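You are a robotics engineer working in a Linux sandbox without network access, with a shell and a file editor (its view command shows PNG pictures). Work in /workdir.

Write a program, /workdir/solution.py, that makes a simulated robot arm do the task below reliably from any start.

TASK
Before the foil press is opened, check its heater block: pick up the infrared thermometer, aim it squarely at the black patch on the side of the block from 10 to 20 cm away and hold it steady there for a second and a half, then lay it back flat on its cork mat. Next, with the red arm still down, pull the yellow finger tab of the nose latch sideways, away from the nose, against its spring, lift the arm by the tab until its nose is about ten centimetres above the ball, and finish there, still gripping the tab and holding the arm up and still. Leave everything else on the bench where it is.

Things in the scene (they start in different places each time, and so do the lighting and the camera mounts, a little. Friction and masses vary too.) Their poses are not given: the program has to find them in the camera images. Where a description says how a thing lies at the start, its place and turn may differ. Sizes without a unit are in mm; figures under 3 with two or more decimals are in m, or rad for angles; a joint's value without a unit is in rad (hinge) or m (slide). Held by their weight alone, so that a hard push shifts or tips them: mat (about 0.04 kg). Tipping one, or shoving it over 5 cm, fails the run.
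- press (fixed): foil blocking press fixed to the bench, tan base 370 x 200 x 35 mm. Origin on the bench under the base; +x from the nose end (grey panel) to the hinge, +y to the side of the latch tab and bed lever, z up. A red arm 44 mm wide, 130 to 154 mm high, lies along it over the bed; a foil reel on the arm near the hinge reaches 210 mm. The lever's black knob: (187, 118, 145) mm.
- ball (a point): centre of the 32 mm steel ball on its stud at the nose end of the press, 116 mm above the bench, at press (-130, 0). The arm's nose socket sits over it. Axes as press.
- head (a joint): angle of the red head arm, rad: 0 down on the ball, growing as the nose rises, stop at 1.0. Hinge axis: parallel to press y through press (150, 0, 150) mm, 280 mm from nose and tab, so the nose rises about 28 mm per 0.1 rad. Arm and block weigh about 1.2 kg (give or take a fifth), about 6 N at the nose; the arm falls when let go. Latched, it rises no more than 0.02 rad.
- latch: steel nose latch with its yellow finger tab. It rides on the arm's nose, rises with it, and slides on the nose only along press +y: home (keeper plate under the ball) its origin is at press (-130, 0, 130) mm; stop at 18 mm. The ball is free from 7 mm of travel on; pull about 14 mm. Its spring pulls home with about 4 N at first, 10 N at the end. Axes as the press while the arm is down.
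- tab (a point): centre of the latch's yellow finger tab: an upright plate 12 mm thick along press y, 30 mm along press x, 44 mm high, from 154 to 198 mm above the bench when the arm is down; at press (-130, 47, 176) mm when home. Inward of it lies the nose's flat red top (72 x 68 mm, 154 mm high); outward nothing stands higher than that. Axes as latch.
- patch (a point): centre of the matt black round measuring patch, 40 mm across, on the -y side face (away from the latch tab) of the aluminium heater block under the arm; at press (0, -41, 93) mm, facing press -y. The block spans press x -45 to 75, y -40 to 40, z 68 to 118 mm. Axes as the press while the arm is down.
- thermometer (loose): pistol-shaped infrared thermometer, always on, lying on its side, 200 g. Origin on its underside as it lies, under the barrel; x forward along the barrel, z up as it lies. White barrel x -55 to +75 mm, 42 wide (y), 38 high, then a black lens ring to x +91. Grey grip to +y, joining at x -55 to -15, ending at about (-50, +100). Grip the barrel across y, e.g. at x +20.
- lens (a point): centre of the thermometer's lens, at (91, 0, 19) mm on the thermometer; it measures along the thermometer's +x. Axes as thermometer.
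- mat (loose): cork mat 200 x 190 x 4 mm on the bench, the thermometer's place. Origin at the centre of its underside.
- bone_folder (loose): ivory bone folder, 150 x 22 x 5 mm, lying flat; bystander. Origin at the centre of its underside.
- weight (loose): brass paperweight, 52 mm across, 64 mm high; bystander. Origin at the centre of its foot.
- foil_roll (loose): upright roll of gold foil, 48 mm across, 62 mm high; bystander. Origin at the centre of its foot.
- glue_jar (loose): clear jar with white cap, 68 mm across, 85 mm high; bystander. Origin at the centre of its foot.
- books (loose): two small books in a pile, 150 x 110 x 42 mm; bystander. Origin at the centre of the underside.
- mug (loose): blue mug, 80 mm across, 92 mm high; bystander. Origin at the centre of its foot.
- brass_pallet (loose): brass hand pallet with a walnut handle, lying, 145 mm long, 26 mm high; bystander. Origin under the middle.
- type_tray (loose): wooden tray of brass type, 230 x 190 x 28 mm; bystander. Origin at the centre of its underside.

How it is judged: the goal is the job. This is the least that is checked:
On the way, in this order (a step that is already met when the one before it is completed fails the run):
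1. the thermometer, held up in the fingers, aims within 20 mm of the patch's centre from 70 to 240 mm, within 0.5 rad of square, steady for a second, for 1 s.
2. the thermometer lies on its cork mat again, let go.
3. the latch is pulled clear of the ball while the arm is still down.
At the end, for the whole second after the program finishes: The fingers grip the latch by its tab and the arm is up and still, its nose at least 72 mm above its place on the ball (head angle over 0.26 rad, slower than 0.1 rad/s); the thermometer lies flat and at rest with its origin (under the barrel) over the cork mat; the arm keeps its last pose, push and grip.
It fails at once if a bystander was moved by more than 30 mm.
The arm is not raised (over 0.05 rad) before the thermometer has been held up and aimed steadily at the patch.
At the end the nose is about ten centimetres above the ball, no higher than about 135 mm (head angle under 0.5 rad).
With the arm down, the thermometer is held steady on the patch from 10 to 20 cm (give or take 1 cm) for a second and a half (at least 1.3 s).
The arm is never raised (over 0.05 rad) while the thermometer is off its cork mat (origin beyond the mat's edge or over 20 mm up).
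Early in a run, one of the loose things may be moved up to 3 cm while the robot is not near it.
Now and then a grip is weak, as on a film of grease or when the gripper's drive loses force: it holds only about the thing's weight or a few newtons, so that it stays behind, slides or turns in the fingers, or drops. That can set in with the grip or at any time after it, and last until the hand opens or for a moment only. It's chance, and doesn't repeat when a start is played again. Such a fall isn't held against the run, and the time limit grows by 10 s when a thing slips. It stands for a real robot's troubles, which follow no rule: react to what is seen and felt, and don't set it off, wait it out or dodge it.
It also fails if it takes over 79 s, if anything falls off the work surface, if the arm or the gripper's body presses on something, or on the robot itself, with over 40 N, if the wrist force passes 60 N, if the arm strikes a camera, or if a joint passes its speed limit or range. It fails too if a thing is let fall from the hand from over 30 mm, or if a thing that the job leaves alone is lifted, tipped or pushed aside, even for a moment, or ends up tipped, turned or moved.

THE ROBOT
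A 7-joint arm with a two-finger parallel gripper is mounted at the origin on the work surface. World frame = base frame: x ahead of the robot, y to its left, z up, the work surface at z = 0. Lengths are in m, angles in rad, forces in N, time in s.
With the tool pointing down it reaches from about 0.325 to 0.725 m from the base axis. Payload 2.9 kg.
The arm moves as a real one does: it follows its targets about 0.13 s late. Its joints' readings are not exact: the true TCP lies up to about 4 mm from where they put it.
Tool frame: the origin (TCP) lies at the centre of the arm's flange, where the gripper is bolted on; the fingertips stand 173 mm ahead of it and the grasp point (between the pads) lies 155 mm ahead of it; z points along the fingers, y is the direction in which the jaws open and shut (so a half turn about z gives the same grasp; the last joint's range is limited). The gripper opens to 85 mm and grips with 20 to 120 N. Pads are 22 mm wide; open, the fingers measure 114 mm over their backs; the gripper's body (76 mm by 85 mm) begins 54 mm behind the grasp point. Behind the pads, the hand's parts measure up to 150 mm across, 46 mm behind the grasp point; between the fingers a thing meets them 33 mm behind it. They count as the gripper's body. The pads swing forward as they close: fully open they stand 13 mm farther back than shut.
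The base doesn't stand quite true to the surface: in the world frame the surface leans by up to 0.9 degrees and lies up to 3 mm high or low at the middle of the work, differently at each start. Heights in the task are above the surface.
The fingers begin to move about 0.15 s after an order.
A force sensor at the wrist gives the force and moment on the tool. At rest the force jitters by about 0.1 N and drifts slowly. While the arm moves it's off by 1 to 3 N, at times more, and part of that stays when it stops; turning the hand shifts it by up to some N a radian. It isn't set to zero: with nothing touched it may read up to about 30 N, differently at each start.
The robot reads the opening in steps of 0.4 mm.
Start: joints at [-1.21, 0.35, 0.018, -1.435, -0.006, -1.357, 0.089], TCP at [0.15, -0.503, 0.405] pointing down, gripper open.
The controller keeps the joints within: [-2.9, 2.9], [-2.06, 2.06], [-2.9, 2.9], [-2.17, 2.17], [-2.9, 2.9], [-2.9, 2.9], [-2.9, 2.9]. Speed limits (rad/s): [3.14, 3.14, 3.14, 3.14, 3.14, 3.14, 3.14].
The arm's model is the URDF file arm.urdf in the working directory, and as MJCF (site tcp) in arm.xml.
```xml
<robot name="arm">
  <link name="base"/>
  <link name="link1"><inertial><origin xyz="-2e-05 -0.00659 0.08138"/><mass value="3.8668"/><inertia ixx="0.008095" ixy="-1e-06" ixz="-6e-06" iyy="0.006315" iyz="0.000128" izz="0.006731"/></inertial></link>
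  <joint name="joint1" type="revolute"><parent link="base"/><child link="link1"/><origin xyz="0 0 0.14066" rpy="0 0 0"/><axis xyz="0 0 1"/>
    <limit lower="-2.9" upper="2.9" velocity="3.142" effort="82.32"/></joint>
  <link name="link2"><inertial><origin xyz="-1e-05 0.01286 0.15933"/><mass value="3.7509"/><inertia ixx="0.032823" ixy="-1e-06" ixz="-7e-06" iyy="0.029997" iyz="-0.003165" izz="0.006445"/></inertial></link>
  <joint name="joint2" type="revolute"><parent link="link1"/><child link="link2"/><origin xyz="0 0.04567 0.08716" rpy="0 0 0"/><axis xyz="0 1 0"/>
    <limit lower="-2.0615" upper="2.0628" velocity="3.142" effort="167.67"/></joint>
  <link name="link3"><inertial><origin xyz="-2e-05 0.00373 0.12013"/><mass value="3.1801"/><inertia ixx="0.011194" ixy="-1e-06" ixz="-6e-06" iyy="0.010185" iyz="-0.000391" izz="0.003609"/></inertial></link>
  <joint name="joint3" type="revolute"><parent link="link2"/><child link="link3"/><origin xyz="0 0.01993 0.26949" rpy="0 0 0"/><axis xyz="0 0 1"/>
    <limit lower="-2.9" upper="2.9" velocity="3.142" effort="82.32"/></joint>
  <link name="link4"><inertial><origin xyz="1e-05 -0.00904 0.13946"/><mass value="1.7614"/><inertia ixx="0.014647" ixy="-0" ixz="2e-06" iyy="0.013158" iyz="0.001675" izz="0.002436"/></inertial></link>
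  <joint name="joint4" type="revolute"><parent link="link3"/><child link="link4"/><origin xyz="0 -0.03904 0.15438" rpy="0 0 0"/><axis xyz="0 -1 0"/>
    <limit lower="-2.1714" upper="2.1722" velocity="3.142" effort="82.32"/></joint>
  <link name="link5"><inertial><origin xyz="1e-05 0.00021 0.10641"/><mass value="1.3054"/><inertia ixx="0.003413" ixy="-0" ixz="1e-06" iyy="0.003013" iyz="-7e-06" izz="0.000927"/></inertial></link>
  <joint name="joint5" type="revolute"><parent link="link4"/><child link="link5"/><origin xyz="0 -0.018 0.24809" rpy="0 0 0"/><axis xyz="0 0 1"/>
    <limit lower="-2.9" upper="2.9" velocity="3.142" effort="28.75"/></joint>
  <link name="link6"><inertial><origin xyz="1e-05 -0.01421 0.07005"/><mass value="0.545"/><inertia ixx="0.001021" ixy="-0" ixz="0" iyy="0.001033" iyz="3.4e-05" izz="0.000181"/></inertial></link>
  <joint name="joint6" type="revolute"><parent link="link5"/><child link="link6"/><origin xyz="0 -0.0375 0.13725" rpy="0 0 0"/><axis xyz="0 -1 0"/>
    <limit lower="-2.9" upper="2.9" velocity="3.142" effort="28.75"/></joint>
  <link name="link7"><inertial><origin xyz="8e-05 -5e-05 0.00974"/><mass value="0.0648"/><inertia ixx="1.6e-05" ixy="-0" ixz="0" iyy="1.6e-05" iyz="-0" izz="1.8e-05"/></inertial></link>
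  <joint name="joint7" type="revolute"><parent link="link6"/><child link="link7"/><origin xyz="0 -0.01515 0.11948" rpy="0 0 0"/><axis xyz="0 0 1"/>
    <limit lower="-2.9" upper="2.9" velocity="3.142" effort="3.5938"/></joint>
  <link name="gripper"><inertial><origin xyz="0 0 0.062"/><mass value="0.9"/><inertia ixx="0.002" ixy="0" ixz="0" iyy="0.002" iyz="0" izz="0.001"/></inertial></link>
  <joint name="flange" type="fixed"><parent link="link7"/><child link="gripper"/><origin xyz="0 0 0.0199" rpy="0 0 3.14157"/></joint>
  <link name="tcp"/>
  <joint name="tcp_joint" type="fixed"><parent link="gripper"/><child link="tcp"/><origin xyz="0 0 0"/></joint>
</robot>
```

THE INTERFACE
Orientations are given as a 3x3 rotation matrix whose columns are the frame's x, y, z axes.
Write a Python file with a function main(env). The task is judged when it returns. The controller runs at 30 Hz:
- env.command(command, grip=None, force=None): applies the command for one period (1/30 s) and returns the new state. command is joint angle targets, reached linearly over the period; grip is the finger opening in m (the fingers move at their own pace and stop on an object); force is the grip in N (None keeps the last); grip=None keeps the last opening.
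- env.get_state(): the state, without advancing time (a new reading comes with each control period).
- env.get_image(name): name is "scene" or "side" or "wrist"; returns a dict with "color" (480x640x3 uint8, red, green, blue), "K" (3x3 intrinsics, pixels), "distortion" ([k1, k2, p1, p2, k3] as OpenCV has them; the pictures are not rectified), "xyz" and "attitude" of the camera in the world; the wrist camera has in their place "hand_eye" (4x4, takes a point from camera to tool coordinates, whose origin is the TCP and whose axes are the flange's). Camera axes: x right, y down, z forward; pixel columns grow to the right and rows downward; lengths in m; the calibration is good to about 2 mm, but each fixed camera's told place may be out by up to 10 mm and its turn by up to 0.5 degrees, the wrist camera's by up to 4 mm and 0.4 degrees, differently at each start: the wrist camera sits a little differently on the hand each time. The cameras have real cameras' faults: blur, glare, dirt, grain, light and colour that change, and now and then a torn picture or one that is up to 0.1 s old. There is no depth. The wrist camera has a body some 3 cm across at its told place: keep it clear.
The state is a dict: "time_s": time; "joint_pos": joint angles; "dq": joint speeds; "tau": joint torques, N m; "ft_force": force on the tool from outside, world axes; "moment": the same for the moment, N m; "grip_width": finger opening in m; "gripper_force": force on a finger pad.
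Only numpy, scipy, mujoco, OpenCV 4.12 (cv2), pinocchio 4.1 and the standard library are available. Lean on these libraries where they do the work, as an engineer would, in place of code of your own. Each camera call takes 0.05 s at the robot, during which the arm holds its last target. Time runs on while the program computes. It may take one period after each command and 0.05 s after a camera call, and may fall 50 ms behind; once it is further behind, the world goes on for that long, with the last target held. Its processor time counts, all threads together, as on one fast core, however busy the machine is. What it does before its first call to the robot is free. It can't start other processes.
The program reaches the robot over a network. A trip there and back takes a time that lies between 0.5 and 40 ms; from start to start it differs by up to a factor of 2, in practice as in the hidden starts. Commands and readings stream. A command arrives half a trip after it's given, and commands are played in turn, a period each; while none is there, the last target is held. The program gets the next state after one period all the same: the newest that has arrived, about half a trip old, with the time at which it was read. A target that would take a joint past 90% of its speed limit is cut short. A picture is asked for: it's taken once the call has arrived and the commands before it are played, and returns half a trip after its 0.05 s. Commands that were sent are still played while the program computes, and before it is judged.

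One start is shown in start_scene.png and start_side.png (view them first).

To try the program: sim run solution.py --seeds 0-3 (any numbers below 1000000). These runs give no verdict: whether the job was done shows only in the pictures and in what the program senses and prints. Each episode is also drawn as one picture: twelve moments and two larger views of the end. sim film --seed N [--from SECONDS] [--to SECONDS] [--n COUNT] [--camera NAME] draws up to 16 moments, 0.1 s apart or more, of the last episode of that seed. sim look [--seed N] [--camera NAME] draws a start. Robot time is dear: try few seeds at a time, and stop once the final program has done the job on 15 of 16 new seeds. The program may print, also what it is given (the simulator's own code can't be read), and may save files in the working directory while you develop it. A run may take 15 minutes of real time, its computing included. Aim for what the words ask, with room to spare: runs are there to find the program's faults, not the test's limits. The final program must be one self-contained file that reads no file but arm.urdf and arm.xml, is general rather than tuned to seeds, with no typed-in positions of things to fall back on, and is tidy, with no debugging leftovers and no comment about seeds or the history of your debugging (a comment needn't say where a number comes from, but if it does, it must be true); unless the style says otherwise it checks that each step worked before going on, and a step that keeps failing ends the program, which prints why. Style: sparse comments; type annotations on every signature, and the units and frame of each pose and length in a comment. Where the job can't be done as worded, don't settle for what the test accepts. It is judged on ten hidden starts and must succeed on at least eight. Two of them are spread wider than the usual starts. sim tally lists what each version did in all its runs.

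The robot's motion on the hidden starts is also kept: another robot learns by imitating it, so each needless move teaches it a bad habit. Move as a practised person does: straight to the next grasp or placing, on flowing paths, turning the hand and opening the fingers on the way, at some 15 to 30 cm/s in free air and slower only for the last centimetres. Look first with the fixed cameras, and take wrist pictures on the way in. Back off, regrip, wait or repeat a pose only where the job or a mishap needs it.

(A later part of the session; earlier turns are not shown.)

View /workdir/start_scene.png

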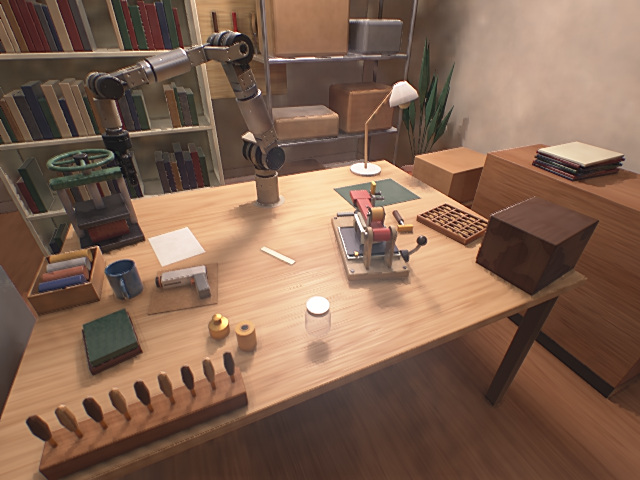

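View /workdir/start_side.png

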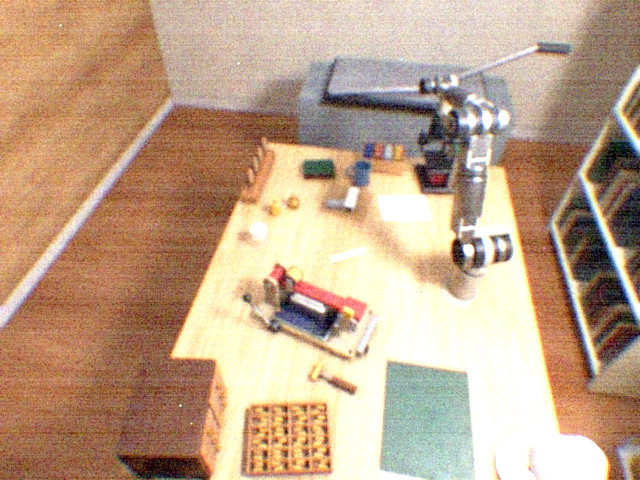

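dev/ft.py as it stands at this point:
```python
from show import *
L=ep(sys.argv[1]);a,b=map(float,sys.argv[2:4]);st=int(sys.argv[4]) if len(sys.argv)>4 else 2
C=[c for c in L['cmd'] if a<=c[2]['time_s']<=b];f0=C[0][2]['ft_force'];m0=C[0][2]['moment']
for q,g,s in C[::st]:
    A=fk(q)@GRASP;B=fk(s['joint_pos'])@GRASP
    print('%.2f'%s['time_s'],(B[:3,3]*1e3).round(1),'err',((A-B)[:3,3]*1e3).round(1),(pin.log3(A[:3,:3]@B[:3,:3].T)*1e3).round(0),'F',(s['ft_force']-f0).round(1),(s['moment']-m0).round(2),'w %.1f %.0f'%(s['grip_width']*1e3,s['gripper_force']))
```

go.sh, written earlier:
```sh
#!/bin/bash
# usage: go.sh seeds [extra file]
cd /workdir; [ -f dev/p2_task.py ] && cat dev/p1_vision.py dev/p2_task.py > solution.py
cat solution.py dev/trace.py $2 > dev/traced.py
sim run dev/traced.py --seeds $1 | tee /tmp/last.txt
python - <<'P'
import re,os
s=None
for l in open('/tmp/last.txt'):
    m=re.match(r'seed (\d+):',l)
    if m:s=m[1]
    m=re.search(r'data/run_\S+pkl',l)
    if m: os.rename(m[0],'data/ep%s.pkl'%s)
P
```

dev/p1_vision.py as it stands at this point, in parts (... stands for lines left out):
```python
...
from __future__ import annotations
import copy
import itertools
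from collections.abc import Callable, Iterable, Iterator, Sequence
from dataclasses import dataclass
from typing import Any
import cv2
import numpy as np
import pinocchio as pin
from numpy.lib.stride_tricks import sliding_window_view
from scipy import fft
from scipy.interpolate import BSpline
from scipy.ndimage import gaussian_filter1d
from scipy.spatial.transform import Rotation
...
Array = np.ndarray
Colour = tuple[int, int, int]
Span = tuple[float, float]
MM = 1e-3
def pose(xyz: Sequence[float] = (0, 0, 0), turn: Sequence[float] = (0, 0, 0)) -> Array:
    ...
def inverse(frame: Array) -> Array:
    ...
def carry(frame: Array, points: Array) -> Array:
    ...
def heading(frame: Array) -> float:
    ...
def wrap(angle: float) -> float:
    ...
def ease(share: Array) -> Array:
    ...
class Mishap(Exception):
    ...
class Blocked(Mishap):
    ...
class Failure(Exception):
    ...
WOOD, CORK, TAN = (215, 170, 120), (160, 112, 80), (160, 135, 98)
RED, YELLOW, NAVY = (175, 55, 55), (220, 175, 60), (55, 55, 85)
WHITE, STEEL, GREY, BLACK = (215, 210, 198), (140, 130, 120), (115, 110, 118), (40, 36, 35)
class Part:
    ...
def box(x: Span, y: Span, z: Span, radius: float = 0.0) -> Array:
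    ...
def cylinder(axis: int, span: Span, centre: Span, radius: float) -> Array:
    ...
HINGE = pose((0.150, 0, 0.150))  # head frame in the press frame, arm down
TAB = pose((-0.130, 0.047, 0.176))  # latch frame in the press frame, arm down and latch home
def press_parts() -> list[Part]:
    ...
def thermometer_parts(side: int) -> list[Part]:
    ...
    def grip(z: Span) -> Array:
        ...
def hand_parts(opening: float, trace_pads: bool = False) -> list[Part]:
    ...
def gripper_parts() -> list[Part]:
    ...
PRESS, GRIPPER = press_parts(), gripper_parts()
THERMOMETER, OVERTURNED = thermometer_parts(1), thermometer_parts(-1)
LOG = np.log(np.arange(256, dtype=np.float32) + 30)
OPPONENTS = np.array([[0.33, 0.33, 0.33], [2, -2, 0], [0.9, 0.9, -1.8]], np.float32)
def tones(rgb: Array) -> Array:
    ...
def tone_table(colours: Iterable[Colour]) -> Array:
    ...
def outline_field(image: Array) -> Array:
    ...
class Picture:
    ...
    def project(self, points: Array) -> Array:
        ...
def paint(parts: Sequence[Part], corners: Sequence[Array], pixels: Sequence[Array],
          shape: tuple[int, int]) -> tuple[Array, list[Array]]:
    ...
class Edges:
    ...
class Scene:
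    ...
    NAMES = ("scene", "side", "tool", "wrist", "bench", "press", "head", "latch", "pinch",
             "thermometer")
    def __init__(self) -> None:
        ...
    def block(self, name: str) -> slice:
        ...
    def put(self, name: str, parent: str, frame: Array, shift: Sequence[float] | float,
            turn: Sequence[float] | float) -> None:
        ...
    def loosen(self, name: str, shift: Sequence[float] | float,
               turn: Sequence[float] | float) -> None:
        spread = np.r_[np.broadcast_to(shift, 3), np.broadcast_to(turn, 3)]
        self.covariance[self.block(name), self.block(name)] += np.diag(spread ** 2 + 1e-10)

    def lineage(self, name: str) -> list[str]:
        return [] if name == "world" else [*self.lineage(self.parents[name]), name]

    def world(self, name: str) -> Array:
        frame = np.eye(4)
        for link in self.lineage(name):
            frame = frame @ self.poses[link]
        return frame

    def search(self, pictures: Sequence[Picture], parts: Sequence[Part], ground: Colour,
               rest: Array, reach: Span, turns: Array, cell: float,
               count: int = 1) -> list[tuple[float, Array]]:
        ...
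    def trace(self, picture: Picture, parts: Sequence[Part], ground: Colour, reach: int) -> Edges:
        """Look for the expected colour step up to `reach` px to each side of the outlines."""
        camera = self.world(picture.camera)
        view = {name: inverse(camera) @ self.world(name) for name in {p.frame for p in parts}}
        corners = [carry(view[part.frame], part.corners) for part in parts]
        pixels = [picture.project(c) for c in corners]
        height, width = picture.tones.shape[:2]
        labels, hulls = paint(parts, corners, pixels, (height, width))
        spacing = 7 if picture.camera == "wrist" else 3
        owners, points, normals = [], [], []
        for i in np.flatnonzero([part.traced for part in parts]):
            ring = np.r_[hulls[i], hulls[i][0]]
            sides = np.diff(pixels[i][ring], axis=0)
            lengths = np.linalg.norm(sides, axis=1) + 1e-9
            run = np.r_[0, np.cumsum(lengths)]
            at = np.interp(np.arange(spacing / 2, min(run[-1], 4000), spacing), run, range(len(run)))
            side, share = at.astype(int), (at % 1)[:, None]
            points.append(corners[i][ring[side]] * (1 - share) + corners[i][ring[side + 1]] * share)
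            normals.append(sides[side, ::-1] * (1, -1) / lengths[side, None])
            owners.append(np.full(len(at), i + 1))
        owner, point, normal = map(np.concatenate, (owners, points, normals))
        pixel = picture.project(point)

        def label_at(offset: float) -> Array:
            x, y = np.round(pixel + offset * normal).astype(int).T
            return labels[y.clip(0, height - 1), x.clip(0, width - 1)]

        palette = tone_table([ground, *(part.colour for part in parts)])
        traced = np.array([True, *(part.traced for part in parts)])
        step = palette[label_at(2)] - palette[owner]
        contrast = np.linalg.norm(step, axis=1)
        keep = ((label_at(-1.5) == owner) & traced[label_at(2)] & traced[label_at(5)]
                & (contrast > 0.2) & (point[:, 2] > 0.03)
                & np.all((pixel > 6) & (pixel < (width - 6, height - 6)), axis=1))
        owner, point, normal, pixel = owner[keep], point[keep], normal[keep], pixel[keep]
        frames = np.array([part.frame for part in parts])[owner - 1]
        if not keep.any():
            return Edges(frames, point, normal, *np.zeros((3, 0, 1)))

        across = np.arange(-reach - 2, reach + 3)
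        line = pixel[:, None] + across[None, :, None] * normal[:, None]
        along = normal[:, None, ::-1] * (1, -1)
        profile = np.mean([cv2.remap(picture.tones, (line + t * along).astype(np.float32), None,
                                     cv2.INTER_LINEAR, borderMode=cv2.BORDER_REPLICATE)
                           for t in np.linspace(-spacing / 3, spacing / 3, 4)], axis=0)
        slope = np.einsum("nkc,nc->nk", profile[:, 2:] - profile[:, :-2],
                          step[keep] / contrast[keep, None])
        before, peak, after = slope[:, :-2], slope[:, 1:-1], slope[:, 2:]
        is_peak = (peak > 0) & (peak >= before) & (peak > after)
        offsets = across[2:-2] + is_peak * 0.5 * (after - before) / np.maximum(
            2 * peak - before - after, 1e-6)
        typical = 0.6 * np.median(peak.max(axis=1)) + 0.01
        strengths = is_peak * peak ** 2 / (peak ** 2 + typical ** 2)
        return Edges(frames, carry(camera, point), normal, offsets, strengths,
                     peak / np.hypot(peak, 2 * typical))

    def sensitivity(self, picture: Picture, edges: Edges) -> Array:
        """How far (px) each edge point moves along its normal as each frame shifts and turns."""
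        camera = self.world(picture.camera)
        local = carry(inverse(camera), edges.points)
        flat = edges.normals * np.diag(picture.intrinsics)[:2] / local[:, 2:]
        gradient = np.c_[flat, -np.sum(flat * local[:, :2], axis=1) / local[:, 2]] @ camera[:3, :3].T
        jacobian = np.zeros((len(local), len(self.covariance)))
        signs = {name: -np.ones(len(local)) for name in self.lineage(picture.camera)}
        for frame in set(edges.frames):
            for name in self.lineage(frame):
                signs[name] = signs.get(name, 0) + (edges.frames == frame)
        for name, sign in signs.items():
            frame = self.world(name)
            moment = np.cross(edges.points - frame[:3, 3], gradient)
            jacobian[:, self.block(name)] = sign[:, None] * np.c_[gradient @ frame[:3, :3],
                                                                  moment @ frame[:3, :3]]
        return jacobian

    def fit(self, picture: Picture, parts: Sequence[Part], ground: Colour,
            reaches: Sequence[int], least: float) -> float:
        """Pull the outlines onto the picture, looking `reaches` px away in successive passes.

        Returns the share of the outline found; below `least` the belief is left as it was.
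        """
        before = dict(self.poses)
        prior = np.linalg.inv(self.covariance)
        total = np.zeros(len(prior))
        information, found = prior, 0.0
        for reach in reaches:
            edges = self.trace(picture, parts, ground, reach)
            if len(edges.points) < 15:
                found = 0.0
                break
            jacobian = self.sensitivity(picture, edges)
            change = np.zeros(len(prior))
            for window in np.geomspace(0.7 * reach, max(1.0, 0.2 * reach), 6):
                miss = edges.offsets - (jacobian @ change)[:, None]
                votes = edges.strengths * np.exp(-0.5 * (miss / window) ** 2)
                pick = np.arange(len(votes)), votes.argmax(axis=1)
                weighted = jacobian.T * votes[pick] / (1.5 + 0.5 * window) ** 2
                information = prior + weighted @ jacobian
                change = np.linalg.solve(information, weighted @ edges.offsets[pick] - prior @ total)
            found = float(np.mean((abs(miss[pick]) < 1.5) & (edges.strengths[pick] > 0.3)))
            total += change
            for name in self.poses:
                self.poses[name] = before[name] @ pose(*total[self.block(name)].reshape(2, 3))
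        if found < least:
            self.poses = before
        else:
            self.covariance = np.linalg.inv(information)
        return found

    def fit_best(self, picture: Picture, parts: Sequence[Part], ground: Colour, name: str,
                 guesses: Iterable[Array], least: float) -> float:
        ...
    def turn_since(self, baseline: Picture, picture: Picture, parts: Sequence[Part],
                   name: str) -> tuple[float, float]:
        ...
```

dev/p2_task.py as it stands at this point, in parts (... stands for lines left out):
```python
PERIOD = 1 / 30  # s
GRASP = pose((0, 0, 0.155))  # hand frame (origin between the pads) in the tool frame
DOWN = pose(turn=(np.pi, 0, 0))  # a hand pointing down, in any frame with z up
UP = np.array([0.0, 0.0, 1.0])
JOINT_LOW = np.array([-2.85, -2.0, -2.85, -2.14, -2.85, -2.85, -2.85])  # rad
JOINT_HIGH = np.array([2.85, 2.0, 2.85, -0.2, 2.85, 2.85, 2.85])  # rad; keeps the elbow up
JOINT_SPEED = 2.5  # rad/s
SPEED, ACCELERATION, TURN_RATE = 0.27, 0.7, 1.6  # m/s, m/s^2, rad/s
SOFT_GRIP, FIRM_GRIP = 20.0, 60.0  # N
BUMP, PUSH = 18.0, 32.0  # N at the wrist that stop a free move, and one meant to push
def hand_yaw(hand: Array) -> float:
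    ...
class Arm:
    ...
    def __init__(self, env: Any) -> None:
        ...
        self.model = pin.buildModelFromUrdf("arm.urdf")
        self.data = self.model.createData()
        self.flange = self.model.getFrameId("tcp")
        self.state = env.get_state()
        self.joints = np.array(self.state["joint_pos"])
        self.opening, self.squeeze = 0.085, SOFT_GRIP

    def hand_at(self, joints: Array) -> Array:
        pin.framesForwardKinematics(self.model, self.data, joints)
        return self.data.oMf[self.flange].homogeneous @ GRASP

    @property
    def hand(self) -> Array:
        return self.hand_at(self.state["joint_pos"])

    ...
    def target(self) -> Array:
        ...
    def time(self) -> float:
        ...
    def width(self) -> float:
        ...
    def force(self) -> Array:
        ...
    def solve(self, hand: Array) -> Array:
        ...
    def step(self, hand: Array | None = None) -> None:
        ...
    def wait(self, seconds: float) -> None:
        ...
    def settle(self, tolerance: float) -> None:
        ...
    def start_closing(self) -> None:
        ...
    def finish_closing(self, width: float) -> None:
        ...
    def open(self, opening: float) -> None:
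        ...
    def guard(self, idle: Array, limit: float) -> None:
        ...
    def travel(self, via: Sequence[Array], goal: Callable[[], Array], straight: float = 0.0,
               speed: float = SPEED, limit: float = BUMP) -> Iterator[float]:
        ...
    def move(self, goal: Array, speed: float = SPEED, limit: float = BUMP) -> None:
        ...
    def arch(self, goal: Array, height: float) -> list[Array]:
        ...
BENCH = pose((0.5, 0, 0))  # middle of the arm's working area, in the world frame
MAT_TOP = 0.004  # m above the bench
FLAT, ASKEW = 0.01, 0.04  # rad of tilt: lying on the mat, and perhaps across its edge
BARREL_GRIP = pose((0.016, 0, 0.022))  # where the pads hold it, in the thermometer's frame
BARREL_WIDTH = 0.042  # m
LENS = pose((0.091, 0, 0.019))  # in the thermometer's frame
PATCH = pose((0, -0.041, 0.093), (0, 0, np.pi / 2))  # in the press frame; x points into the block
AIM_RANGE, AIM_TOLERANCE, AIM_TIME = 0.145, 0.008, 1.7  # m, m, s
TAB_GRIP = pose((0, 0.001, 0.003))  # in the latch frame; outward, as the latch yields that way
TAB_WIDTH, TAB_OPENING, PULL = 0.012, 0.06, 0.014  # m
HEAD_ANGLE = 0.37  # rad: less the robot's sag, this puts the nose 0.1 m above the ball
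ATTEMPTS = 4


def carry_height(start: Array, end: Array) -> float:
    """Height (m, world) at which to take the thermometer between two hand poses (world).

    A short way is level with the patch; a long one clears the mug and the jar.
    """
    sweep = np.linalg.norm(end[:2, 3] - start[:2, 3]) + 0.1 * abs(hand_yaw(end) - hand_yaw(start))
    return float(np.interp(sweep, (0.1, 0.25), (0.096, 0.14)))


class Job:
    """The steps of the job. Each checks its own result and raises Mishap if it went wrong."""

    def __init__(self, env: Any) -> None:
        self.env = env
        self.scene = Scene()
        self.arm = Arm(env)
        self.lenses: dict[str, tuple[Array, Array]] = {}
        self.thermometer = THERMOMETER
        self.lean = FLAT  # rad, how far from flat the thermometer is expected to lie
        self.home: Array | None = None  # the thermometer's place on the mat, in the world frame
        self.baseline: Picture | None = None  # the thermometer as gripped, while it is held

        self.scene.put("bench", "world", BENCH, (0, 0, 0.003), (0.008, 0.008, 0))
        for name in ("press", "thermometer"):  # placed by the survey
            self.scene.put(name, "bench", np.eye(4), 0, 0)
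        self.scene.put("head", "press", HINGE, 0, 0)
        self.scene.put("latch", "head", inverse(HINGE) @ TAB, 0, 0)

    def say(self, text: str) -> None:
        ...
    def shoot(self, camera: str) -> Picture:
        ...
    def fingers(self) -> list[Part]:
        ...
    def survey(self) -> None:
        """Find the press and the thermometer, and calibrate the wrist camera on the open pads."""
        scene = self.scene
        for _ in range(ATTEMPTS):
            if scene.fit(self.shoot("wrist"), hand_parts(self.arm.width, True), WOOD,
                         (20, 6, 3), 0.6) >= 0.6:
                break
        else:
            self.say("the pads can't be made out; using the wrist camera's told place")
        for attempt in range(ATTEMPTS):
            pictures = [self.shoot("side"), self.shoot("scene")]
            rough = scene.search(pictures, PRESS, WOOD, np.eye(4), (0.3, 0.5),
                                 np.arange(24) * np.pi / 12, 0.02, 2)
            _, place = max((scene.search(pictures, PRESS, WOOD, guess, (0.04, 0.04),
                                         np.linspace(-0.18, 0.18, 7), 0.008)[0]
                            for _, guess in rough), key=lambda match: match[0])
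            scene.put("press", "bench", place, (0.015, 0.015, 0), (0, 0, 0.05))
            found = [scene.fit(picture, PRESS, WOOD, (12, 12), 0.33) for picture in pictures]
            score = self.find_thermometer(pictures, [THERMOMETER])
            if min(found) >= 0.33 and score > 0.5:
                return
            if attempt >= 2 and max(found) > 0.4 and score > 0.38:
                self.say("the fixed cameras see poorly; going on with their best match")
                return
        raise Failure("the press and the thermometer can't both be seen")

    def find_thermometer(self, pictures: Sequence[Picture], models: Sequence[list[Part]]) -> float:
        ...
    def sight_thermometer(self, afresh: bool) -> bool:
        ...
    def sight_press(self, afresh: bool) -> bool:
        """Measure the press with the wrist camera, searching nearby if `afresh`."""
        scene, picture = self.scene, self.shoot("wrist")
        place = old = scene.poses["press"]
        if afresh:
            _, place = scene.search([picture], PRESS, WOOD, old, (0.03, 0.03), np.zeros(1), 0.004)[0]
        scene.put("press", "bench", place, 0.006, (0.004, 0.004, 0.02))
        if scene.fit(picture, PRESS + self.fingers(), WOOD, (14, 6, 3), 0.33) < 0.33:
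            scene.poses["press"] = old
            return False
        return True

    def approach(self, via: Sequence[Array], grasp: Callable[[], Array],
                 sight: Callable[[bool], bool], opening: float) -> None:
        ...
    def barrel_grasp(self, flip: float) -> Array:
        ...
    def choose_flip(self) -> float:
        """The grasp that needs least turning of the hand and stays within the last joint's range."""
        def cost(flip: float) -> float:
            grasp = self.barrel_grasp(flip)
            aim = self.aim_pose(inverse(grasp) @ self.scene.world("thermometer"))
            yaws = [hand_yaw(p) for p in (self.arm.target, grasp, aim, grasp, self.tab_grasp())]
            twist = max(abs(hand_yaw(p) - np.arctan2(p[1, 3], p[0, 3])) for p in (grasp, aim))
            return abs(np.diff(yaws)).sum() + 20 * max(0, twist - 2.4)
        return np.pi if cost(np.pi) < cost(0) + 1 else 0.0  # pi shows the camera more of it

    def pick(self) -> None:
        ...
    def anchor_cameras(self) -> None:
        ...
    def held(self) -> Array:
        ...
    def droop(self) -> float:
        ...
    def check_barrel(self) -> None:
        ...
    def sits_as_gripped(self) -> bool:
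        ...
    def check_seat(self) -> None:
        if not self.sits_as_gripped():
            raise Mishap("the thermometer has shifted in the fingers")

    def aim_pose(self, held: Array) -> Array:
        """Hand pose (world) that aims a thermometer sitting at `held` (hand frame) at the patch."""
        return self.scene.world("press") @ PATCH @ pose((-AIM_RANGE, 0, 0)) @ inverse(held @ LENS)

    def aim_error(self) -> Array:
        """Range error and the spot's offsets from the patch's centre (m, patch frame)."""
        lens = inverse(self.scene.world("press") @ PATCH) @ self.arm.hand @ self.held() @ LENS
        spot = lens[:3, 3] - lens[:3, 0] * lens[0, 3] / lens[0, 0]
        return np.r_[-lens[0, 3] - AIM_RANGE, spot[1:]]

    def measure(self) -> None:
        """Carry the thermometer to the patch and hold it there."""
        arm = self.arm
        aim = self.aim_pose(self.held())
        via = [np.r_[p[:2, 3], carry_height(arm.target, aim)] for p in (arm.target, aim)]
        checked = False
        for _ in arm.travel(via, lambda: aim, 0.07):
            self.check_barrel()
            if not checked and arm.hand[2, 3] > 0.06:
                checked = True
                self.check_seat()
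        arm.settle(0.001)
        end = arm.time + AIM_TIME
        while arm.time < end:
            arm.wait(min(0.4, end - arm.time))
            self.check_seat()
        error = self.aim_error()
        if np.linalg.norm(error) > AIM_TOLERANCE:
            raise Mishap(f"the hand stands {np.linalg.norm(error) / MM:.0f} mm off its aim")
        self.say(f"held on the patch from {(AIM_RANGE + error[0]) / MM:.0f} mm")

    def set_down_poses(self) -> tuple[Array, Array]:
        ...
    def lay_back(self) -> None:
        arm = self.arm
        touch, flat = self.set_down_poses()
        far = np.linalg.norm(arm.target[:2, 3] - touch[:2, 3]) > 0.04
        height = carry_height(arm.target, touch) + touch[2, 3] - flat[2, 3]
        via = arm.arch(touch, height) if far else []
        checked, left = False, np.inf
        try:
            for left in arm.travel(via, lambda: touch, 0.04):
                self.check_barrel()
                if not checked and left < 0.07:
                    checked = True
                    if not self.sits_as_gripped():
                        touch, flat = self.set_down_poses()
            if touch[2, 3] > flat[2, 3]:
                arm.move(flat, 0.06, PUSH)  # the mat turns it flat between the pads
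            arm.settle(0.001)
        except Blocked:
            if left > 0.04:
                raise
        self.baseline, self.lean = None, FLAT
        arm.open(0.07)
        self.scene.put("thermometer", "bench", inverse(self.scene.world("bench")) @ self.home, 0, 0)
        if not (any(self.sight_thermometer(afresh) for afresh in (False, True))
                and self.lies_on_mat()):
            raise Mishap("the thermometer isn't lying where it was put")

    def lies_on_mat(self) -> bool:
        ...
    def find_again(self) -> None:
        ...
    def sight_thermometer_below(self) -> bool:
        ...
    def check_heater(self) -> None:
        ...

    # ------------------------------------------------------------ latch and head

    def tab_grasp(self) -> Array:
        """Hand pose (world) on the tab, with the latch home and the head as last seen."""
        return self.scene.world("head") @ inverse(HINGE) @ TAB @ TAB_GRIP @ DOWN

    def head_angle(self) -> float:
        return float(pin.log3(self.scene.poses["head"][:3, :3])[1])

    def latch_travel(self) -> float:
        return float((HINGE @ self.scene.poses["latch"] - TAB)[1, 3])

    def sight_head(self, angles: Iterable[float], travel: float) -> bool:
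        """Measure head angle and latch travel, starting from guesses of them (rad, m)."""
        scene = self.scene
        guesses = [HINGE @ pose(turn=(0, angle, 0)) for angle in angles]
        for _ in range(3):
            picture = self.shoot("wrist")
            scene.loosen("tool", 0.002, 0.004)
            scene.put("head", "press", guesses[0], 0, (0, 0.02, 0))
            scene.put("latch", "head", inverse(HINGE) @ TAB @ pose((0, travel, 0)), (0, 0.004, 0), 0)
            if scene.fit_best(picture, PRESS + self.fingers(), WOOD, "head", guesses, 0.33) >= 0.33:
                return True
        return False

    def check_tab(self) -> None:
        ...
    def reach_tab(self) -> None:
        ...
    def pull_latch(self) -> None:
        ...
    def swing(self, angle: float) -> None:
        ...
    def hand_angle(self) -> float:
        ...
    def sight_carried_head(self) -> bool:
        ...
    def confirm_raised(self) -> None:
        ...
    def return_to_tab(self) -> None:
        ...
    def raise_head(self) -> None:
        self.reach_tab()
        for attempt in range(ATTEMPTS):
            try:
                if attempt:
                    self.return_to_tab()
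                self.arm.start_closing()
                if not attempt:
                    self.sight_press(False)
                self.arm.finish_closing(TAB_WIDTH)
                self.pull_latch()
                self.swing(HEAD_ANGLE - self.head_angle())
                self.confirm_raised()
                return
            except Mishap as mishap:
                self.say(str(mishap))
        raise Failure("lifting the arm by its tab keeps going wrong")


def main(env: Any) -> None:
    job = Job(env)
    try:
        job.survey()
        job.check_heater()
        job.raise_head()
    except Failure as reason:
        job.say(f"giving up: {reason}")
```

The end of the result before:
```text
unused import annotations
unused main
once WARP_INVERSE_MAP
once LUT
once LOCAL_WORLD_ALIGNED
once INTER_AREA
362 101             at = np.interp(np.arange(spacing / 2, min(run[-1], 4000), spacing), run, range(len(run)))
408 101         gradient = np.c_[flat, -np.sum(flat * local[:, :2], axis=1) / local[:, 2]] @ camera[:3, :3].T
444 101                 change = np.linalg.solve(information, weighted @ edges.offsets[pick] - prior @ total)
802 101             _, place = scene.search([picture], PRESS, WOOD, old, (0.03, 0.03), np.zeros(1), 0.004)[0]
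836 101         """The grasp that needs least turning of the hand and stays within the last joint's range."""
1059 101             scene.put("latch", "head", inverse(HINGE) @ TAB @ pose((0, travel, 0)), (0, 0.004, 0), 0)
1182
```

```bash
cd /workdir/dev && python - <<'P'
a=open('p1_vision.py').read();b=open('p2_task.py').read()
def r(x,y):
    global a,b
    assert a.count(x)+b.count(x)==1,x
    a=a.replace(x,y);b=b.replace(x,y)
r('''            at = np.interp(np.arange(spacing / 2, min(run[-1], 4000), spacing), run, range(len(run)))
''','''            stations = np.arange(spacing / 2, min(run[-1], 4000), spacing)
            at = np.interp(stations, run, range(len(run)))
''')
r('''        gradient = np.c_[flat, -np.sum(flat * local[:, :2], axis=1) / local[:, 2]] @ camera[:3, :3].T
''','''        deep = -np.sum(flat * local[:, :2], axis=1) / local[:, 2]
        gradient = np.c_[flat, deep] @ camera[:3, :3].T
''')
r('''                change = np.linalg.solve(information, weighted @ edges.offsets[pick] - prior @ total)
''','''                pull = weighted @ edges.offsets[pick] - prior @ total
                change = np.linalg.solve(information, pull)
''')
r('''            _, place = scene.search([picture], PRESS, WOOD, old, (0.03, 0.03), np.zeros(1), 0.004)[0]
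''','''            _, place = scene.search([picture], PRESS, WOOD, old, (0.03, 0.03), np.zeros(1),
                                    0.004)[0]
''')
r('''"""The grasp that needs least turning of the hand and stays within the last joint's range."""''','''"""The grasp (rad) that needs least turning and stays within the last joint's range."""''')
r('''        guesses = [HINGE @ pose(turn=(0, angle, 0)) for angle in angles]
''','''        guesses = [HINGE @ pose(turn=(0, angle, 0)) for angle in angles]
        latch = inverse(HINGE) @ TAB @ pose((0, travel, 0))
''')
r('''            scene.put("latch", "head", inverse(HINGE) @ TAB @ pose((0, travel, 0)), (0, 0.004, 0), 0)
''','''            scene.put("latch", "head", latch, (0, 0.004, 0), 0)
''')
r('''    def head_angle(self) -> float:
''','''    def head_angle(self) -> float:
        """As last seen, in rad."""
''')
r('''    def latch_travel(self) -> float:
''','''    def latch_travel(self) -> float:
        """As last seen, in m along the press's y."""
''')
r('''    def hand_at(self, joints: Array) -> Array:
''','''    def hand_at(self, joints: Array) -> Array:
        """Hand pose (world) at the given joint angles (rad)."""
''')
r('''    def world(self, name: str) -> Array:
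''','''    def world(self, name: str) -> Array:
        """A frame's pose in the world frame."""
''')
open('p1_vision.py','w').write(a);open('p2_task.py','w').write(b)
P
cd ..; dev/go.sh 100-103; cd dev; export OMP_NUM_THREADS=1 OPENBLAS_NUM_THREADS=1; python summ.py 100 101 102 103
```

```text
seed 100: ran (20.35 s, 0.39 s of it while the program computed)
  peaks (forces smoothed over 0.04 s; joint_speed as a share of its limit): {'wrist_N': 20.12, 'joint_speed': 0.29}
  printed:
      8.7 s  held on the patch from 145 mm
     11.5 s  the thermometer is back on its mat
     16.8 s  latch pulled 13.6 mm
     18.9 s  holding the arm at 0.357 rad, its nose 98 mm above the ball
    data/run_1799222791_20884.pkl
seed 101: ran (20.52 s, 0.36 s of it while the program computed)
  peaks (forces smoothed over 0.04 s; joint_speed as a share of its limit): {'wrist_N': 16.52, 'joint_speed': 0.49}
  printed:
      9.2 s  held on the patch from 145 mm
     12.4 s  the thermometer is back on its mat
     17.0 s  latch pulled 14.2 mm
     19.1 s  holding the arm at 0.357 rad, its nose 98 mm above the ball
    data/run_1799222792_20886.pkl
seed 102: ran (20.75 s, 0.28 s of it while the program computed)
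  peaks (forces smoothed over 0.04 s; joint_speed as a share of its limit): {'wrist_N': 24.68, 'joint_speed': 0.48}
  printed:
      9.3 s  held on the patch from 145 mm
     12.6 s  the thermometer is back on its mat
     17.3 s  latch pulled 13.7 mm
     19.4 s  holding the arm at 0.360 rad, its nose 99 mm above the ball
    data/run_1799222796_20888.pkl
seed 103: ran (24.44 s, 0.32 s of it while the program computed)
  peaks (forces smoothed over 0.04 s; joint_speed as a share of its limit): {'wrist_N': 16.31, 'joint_speed': 0.54}
  printed:
     11.4 s  held on the patch from 145 mm
     16.1 s  the thermometer is back on its mat
     21.0 s  latch pulled 13.5 mm
     23.0 s  holding the arm at 0.360 rad, its nose 99 mm above the ball
    data/run_1799222798_20885.pkl
seed 100 drawn, picture: /workdir/pics/film_49_100.png
seed 101 drawn, picture: /workdir/pics/film_49_101.png
seed 102 drawn, picture: /workdir/pics/film_49_102.png
seed 103 drawn, picture: /workdir/pics/film_49_103.png
4 run
== 100 survey 0.89 0.72 0.71 | therm 0.75 0.82 0.70 | anchor 0.73 0.73 0.51 | press 0.70 0.78 0.78 | head 0.65 0.61 0.62
   seat 0.000/0.95 0.000/0.89 0.000/0.89 0.000/0.89 0.000/0.89 0.000/0.91
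   aim range 138 spot [-4.2  0.9] angle 0.016 still 2.08s | barrel [15.2  0.5 23.2] | tab [0.4 0.8 2.8] yaw -0.004 | end latch 15.9 vmax 0.28
== 101 survey 0.86 0.70 0.81 | therm 0.60 0.77 0.71 | anchor 0.69 0.48 0.58 | press 0.62 0.73 0.67 | head 0.66 0.64 0.65
   seat 0.000/0.93 0.000/0.78 0.000/0.78 0.000/0.78 0.000/0.78 0.000/0.77
   aim range 144 spot [-3.9  2.7] angle 0.012 still 0.15s | barrel [15.8  0.  22. ] | tab [-0.3  0.7  3.1] yaw 0.003 | end latch 17.7 vmax 0.28
== 102 survey 1.00 0.45 0.74 | therm 0.69 0.81 0.81 | anchor 0.80 0.70 0.39 | press 0.82 0.71 0.71 | head 0.64 0.63 0.63
   seat 0.000/0.95 -0.005/0.86 -0.005/0.86 -0.005/0.86 -0.005/0.86 -0.025/0.89
   aim range 144 spot [-1.2 -0.6] angle 0.014 still 2.12s | barrel [16.4 -0.2 24.6] | tab [0.2 0.5 3.3] yaw -0.001 | end latch 17.0 vmax 0.28
== 103 survey 1.00 0.67 0.70 | therm 0.89 0.80 0.74 | anchor 0.77 0.65 0.61 | press 0.71 0.79 0.76 | head 0.64 0.65 0.64
   seat 0.000/0.94 0.000/0.84 0.000/0.84 0.000/0.84 0.000/0.84 0.000/0.87
   aim range 144 spot [-3.  -0.7] angle 0.010 still 2.02s | barrel [15.8  0.1 24.7] | tab [0.5 0.7 4.1] yaw -0.001 | end latch 17.1 vmax 0.27
```

```bash
cd /workdir/dev; export OMP_NUM_THREADS=1 OPENBLAS_NUM_THREADS=1; python ft.py 101 6.6 9.8 3 | cut -c1-70; python show.py 101 | cut -c1-60 | grep seat
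```

View /workdir/pics/film_49_103.png

```text
6.62 [ 553.9 -237.7  121.8] err [-0.8  3.   6.9] [-1. -2. 17.] F [0. 0
6.72 [ 552.2 -236.6  126.5] err [-5.1  5.8 -1.9] [-0. -0.  1.] F [-0.2
6.82 [ 549.9 -234.1  127.4] err [ -4.9   4.5 -11.9] [ 2.  4. -2.] F [0
6.92 [ 546.5 -230.7  120.8] err [ -2.2   1.5 -12.9] [ 1.  3. -3.] F [-
7.02 [ 545.8 -229.   114.5] err [ -1.7   0.  -12.9] [ 2.  5. -4.] F [0
7.12 [ 545.3 -227.6  106.6] err [-1.4 -1.3 -9.5] [ 1.  4. -5.] F [-0. 
7.22 [ 545.  -227.1  100.4] err [-1.1 -1.8 -5.3] [ 1.  2. -5.] F [-0.1
7.32 [ 544.6 -227.6   96.8] err [-0.7 -1.3 -2.1] [ 0.  1. -3.] F [-0.2
7.42 [ 544.3 -228.2   95.5] err [-0.4 -0.7 -0.8] [ 0.  0. -2.] F [-0.3
7.52 [ 544.2 -228.6   95.1] err [-0.2 -0.3 -0.4] [ 0.  0. -1.] F [-0.1
7.62 [ 544.1 -228.9   95. ] err [-0.1 -0.  -0.3] [ 0.  0. -0.] F [-0.2
7.72 [ 544.  -229.    94.9] err [-0.1  0.1 -0.2] [ 0.  0. -0.] F [-0.1
7.82 [ 544.  -229.    94.8] err [-0.1  0.1 -0.1] [ 0.  0. -0.] F [0.  
7.97 [ 544.  -229.    94.8] err [-0.1  0.1 -0.1] [ 0.  0. -0.] F [-0.1
8.07 [ 544.  -229.    94.8] err [-0.1  0.1 -0.1] [ 0.  0. -0.] F [0.  
8.17 [ 544.  -229.    94.8] err [-0.1  0.1 -0.1] [ 0.  0. -0.] F [0.  
8.27 [ 544.  -229.    94.8] err [-0.1  0.1 -0.1] [ 0.  0. -0.] F [-0. 
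8.43 [ 544.  -228.9   94.6] err [-0.   0.   0.1] [ 0.  0. -0.] F [0.3 
8.53 [ 543.9 -228.9   94.5] err [0.1 0.  0.2] [ 0.  0. -0.] F [-0.   0
8.62 [ 543.9 -228.9   94.5] err [0.1 0.  0.2] [ 0.  0. -0.] F [-0.   0
8.72 [ 543.9 -228.9   94.5] err [ 0.1 -0.   0.2] [ 0.  0. -0.] F [0.1 
8.88 [ 543.9 -228.9   94.5] err [ 0.1 -0.   0.2] [-0.  0. -0.] F [0.1 
8.97 [ 543.9 -228.9   94.5] err [ 0.1 -0.   0.2] [ 0.  0. -0.] F [0.1 
9.07 [ 543.9 -228.9   94.5] err [0.1 0.  0.2] [0. 0. 0.] F [0.  0.4 0.
9.23 [ 543.9 -228.9   94.5] err [ 0.1 -0.   0. ] [ 0.  0. -0.] F [0.1 
9.33 [ 543.7 -229.1   94.2] err [ 0.7 -0.1 -1.4] [-0. -0.  2.] F [0.3 
9.48 [ 543.3 -229.4   91.5] err [ 2.5 -0.6 -5. ] [-0. -2.  2.] F [-0.2
9.58 [ 543.9 -229.7   86. ] err [ 3.9 -1.7 -8.4] [-1. -3.  1.] F [0.1 
9.68 [ 545.2 -230.4   77.7] err [ 3.8 -1.7 -4.9] [ -2.  -5. -10.] F [0
9.78 [ 547.3 -231.9   72.8] err [ 2.1 -0.5 -1.8] [ -1.  -2. -49.] F [ 
 4.88 seat 0.000         wrist 0.93 T [-15.7  -0.   21.8] [0
 7.90 seat 0.000         wrist 0.78 T [-15.7   0.   21.8] [ 
 8.36 seat 0.000         wrist 0.78 T [-15.7   0.   21.8] [0
 8.81 seat 0.000         wrist 0.78 T [-15.7  -0.   21.8] [0
 9.20 seat 0.000         wrist 0.78 T [-15.7   0.   21.8] [0
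 9.38 seat 0.000         wrist 0.77 T [-15.7   0.   21.8] [
```

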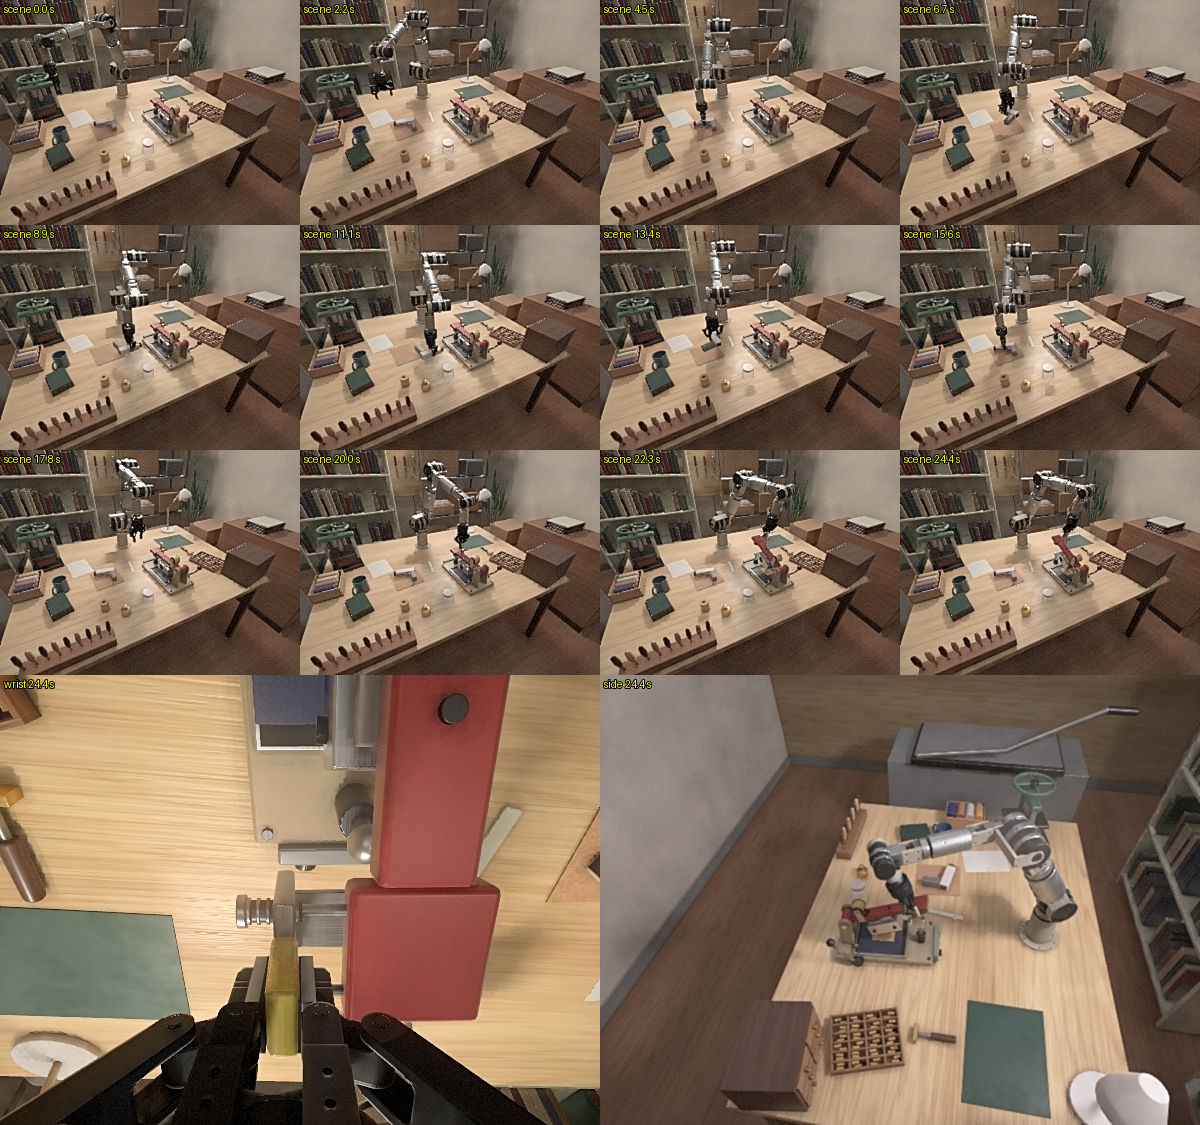

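```bash
cd /workdir/dev && python - <<'P'
b=open('p2_task.py').read()
def r(x,y):
    global b
    assert b.count(x)==1,x
    b=b.replace(x,y)
r('''def carry_height(start: Array, end: Array) -> float:
    """Height (m, world) at which to take the thermometer between two hand poses (world).

    A short way is level with the patch; a long one clears the mug and the jar.
    """
    sweep = np.linalg.norm(end[:2, 3] - start[:2, 3]) + 0.1 * abs(hand_yaw(end) - hand_yaw(start))
    return float(np.interp(sweep, (0.1, 0.25), (0.096, 0.14)))
''','''def sweep(start: Array, end: Array) -> float:
    """How far (m) the thermometer's ends move over the bench between two hand poses (world)."""
    return np.linalg.norm(end[:2, 3] - start[:2, 3]) + 0.1 * abs(hand_yaw(end) - hand_yaw(start))


def carry_height(start: Array, end: Array) -> float:
    """Hand height (m, world): level with the patch for a short way, over the mug for a long one."""
    return float(np.interp(sweep(start, end), (0.1, 0.25), (0.096, 0.14)))
''')
r('''        far = np.linalg.norm(arm.target[:2, 3] - touch[:2, 3]) > 0.04
''','')
r("via = arm.arch(touch, height) if far else []","via = arm.arch(touch, height) if sweep(arm.target, touch) > 0.06 else []")
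r('''        self.baseline: Picture | None = None  # the thermometer as gripped, while it is held
''','''        self.baseline: Picture | None = None  # the thermometer as gripped, while it is held
        self.beam = np.eye(4)  # the lens while it was held on the patch, in the world frame
''')
r('''    def aim_error(self) -> Array:
        """Range error and the spot's offsets from the patch's centre (m, patch frame)."""
        lens = inverse(self.scene.world("press") @ PATCH) @ self.arm.hand @ self.held() @ LENS
        spot = lens[:3, 3] - lens[:3, 0] * lens[0, 3] / lens[0, 0]
        return np.r_[-lens[0, 3] - AIM_RANGE, spot[1:]]
''','''    def aim_taken(self) -> tuple[float, float]:
        """The lens's range and its spot's distance from the patch's centre (m), as now believed."""
        lens = inverse(self.scene.world("press") @ PATCH) @ self.beam
        spot = lens[:3, 3] - lens[:3, 0] * lens[0, 3] / lens[0, 0]
        return -lens[0, 3], float(np.linalg.norm(spot))
''')
r('''        error = self.aim_error()
        if np.linalg.norm(error) > AIM_TOLERANCE:
            raise Mishap(f"the hand stands {np.linalg.norm(error) / MM:.0f} mm off its aim")
        self.say(f"held on the patch from {(AIM_RANGE + error[0]) / MM:.0f} mm")
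''','''        self.beam = arm.hand @ self.held() @ LENS
        _, miss = self.aim_taken()
        if miss > AIM_TOLERANCE / 2:
            raise Mishap(f"the hand stands {miss / MM:.0f} mm off its aim")
        self.say("held steady on the patch")

    def aim_confirmed(self) -> bool:
        """Judge the aim again by the wrist camera's close view of the press."""
        if not any(self.sight_press(False) for _ in range(3)):
            self.say("no close view of the press; going by the pictures on the way in")
        distance, miss = self.aim_taken()
        self.say(f"seen from close by, the aim was {miss / MM:.0f} mm off centre "
                 f"from {distance / MM:.0f} mm")
        return miss < AIM_TOLERANCE and 0.11 < distance < 0.19
''')
r("0.145, 0.008, 1.7  # m, m, s","0.145, 0.016, 1.7  # m, m, s")
r('''        self.reach_tab()
        for attempt in range(ATTEMPTS):''','''        for attempt in range(ATTEMPTS):''')
r('''                if not attempt:
                    self.sight_press(False)
''','')
r('''        raise Failure("lifting the arm by its tab keeps going wrong")

''','''        raise Failure("lifting the arm by its tab keeps going wrong")

    def run(self) -> None:
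        self.survey()
        for _ in range(3):
            self.check_heater()
            self.reach_tab()
            if self.aim_confirmed():
                self.raise_head()
                return
            self.arm.move(pose(0.1 * UP) @ self.arm.target)
        raise Failure("the aim at the patch keeps being off")

''')
r('''        job.survey()
        job.check_heater()
        job.raise_head()
    except Failure as reason:''','''        job.run()
    except (Failure, Mishap) as reason:''')
open('p2_task.py','w').write(b)
P
cat > miss.py <<'P'

_ac=Job.anchor_cameras
def ac(self):
    _ac(self);self.scene.poses['press']=self.scene.poses['press']@pose((.024,0,0));print('   [inject 24 mm press error]')
Job.anchor_cameras=ac
P
cd ..; dev/go.sh 101 dev/miss.py
```

```text
seed 101: ran (37.11 s, 0.28 s of it while the program computed)
  peaks (forces smoothed over 0.04 s; joint_speed as a share of its limit): {'wrist_N': 16.59, 'joint_speed': 0.49}
  printed:
       [inject 24 mm press error]
      9.3 s  held steady on the patch
     12.7 s  the thermometer is back on its mat
     15.9 s  seen from close by, the aim was 28 mm off centre from 143 mm
     25.5 s  held steady on the patch
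     29.0 s  the thermometer is back on its mat
     32.2 s  seen from close by, the aim was 0 mm off centre from 145 mm
     33.7 s  latch pulled 14.4 mm
     35.7 s  holding the arm at 0.358 rad, its nose 98 mm above the ball
    data/run_1799222971_28492.pkl
seed 101 drawn, picture: /workdir/pics/film_50_101.png
1 run
```

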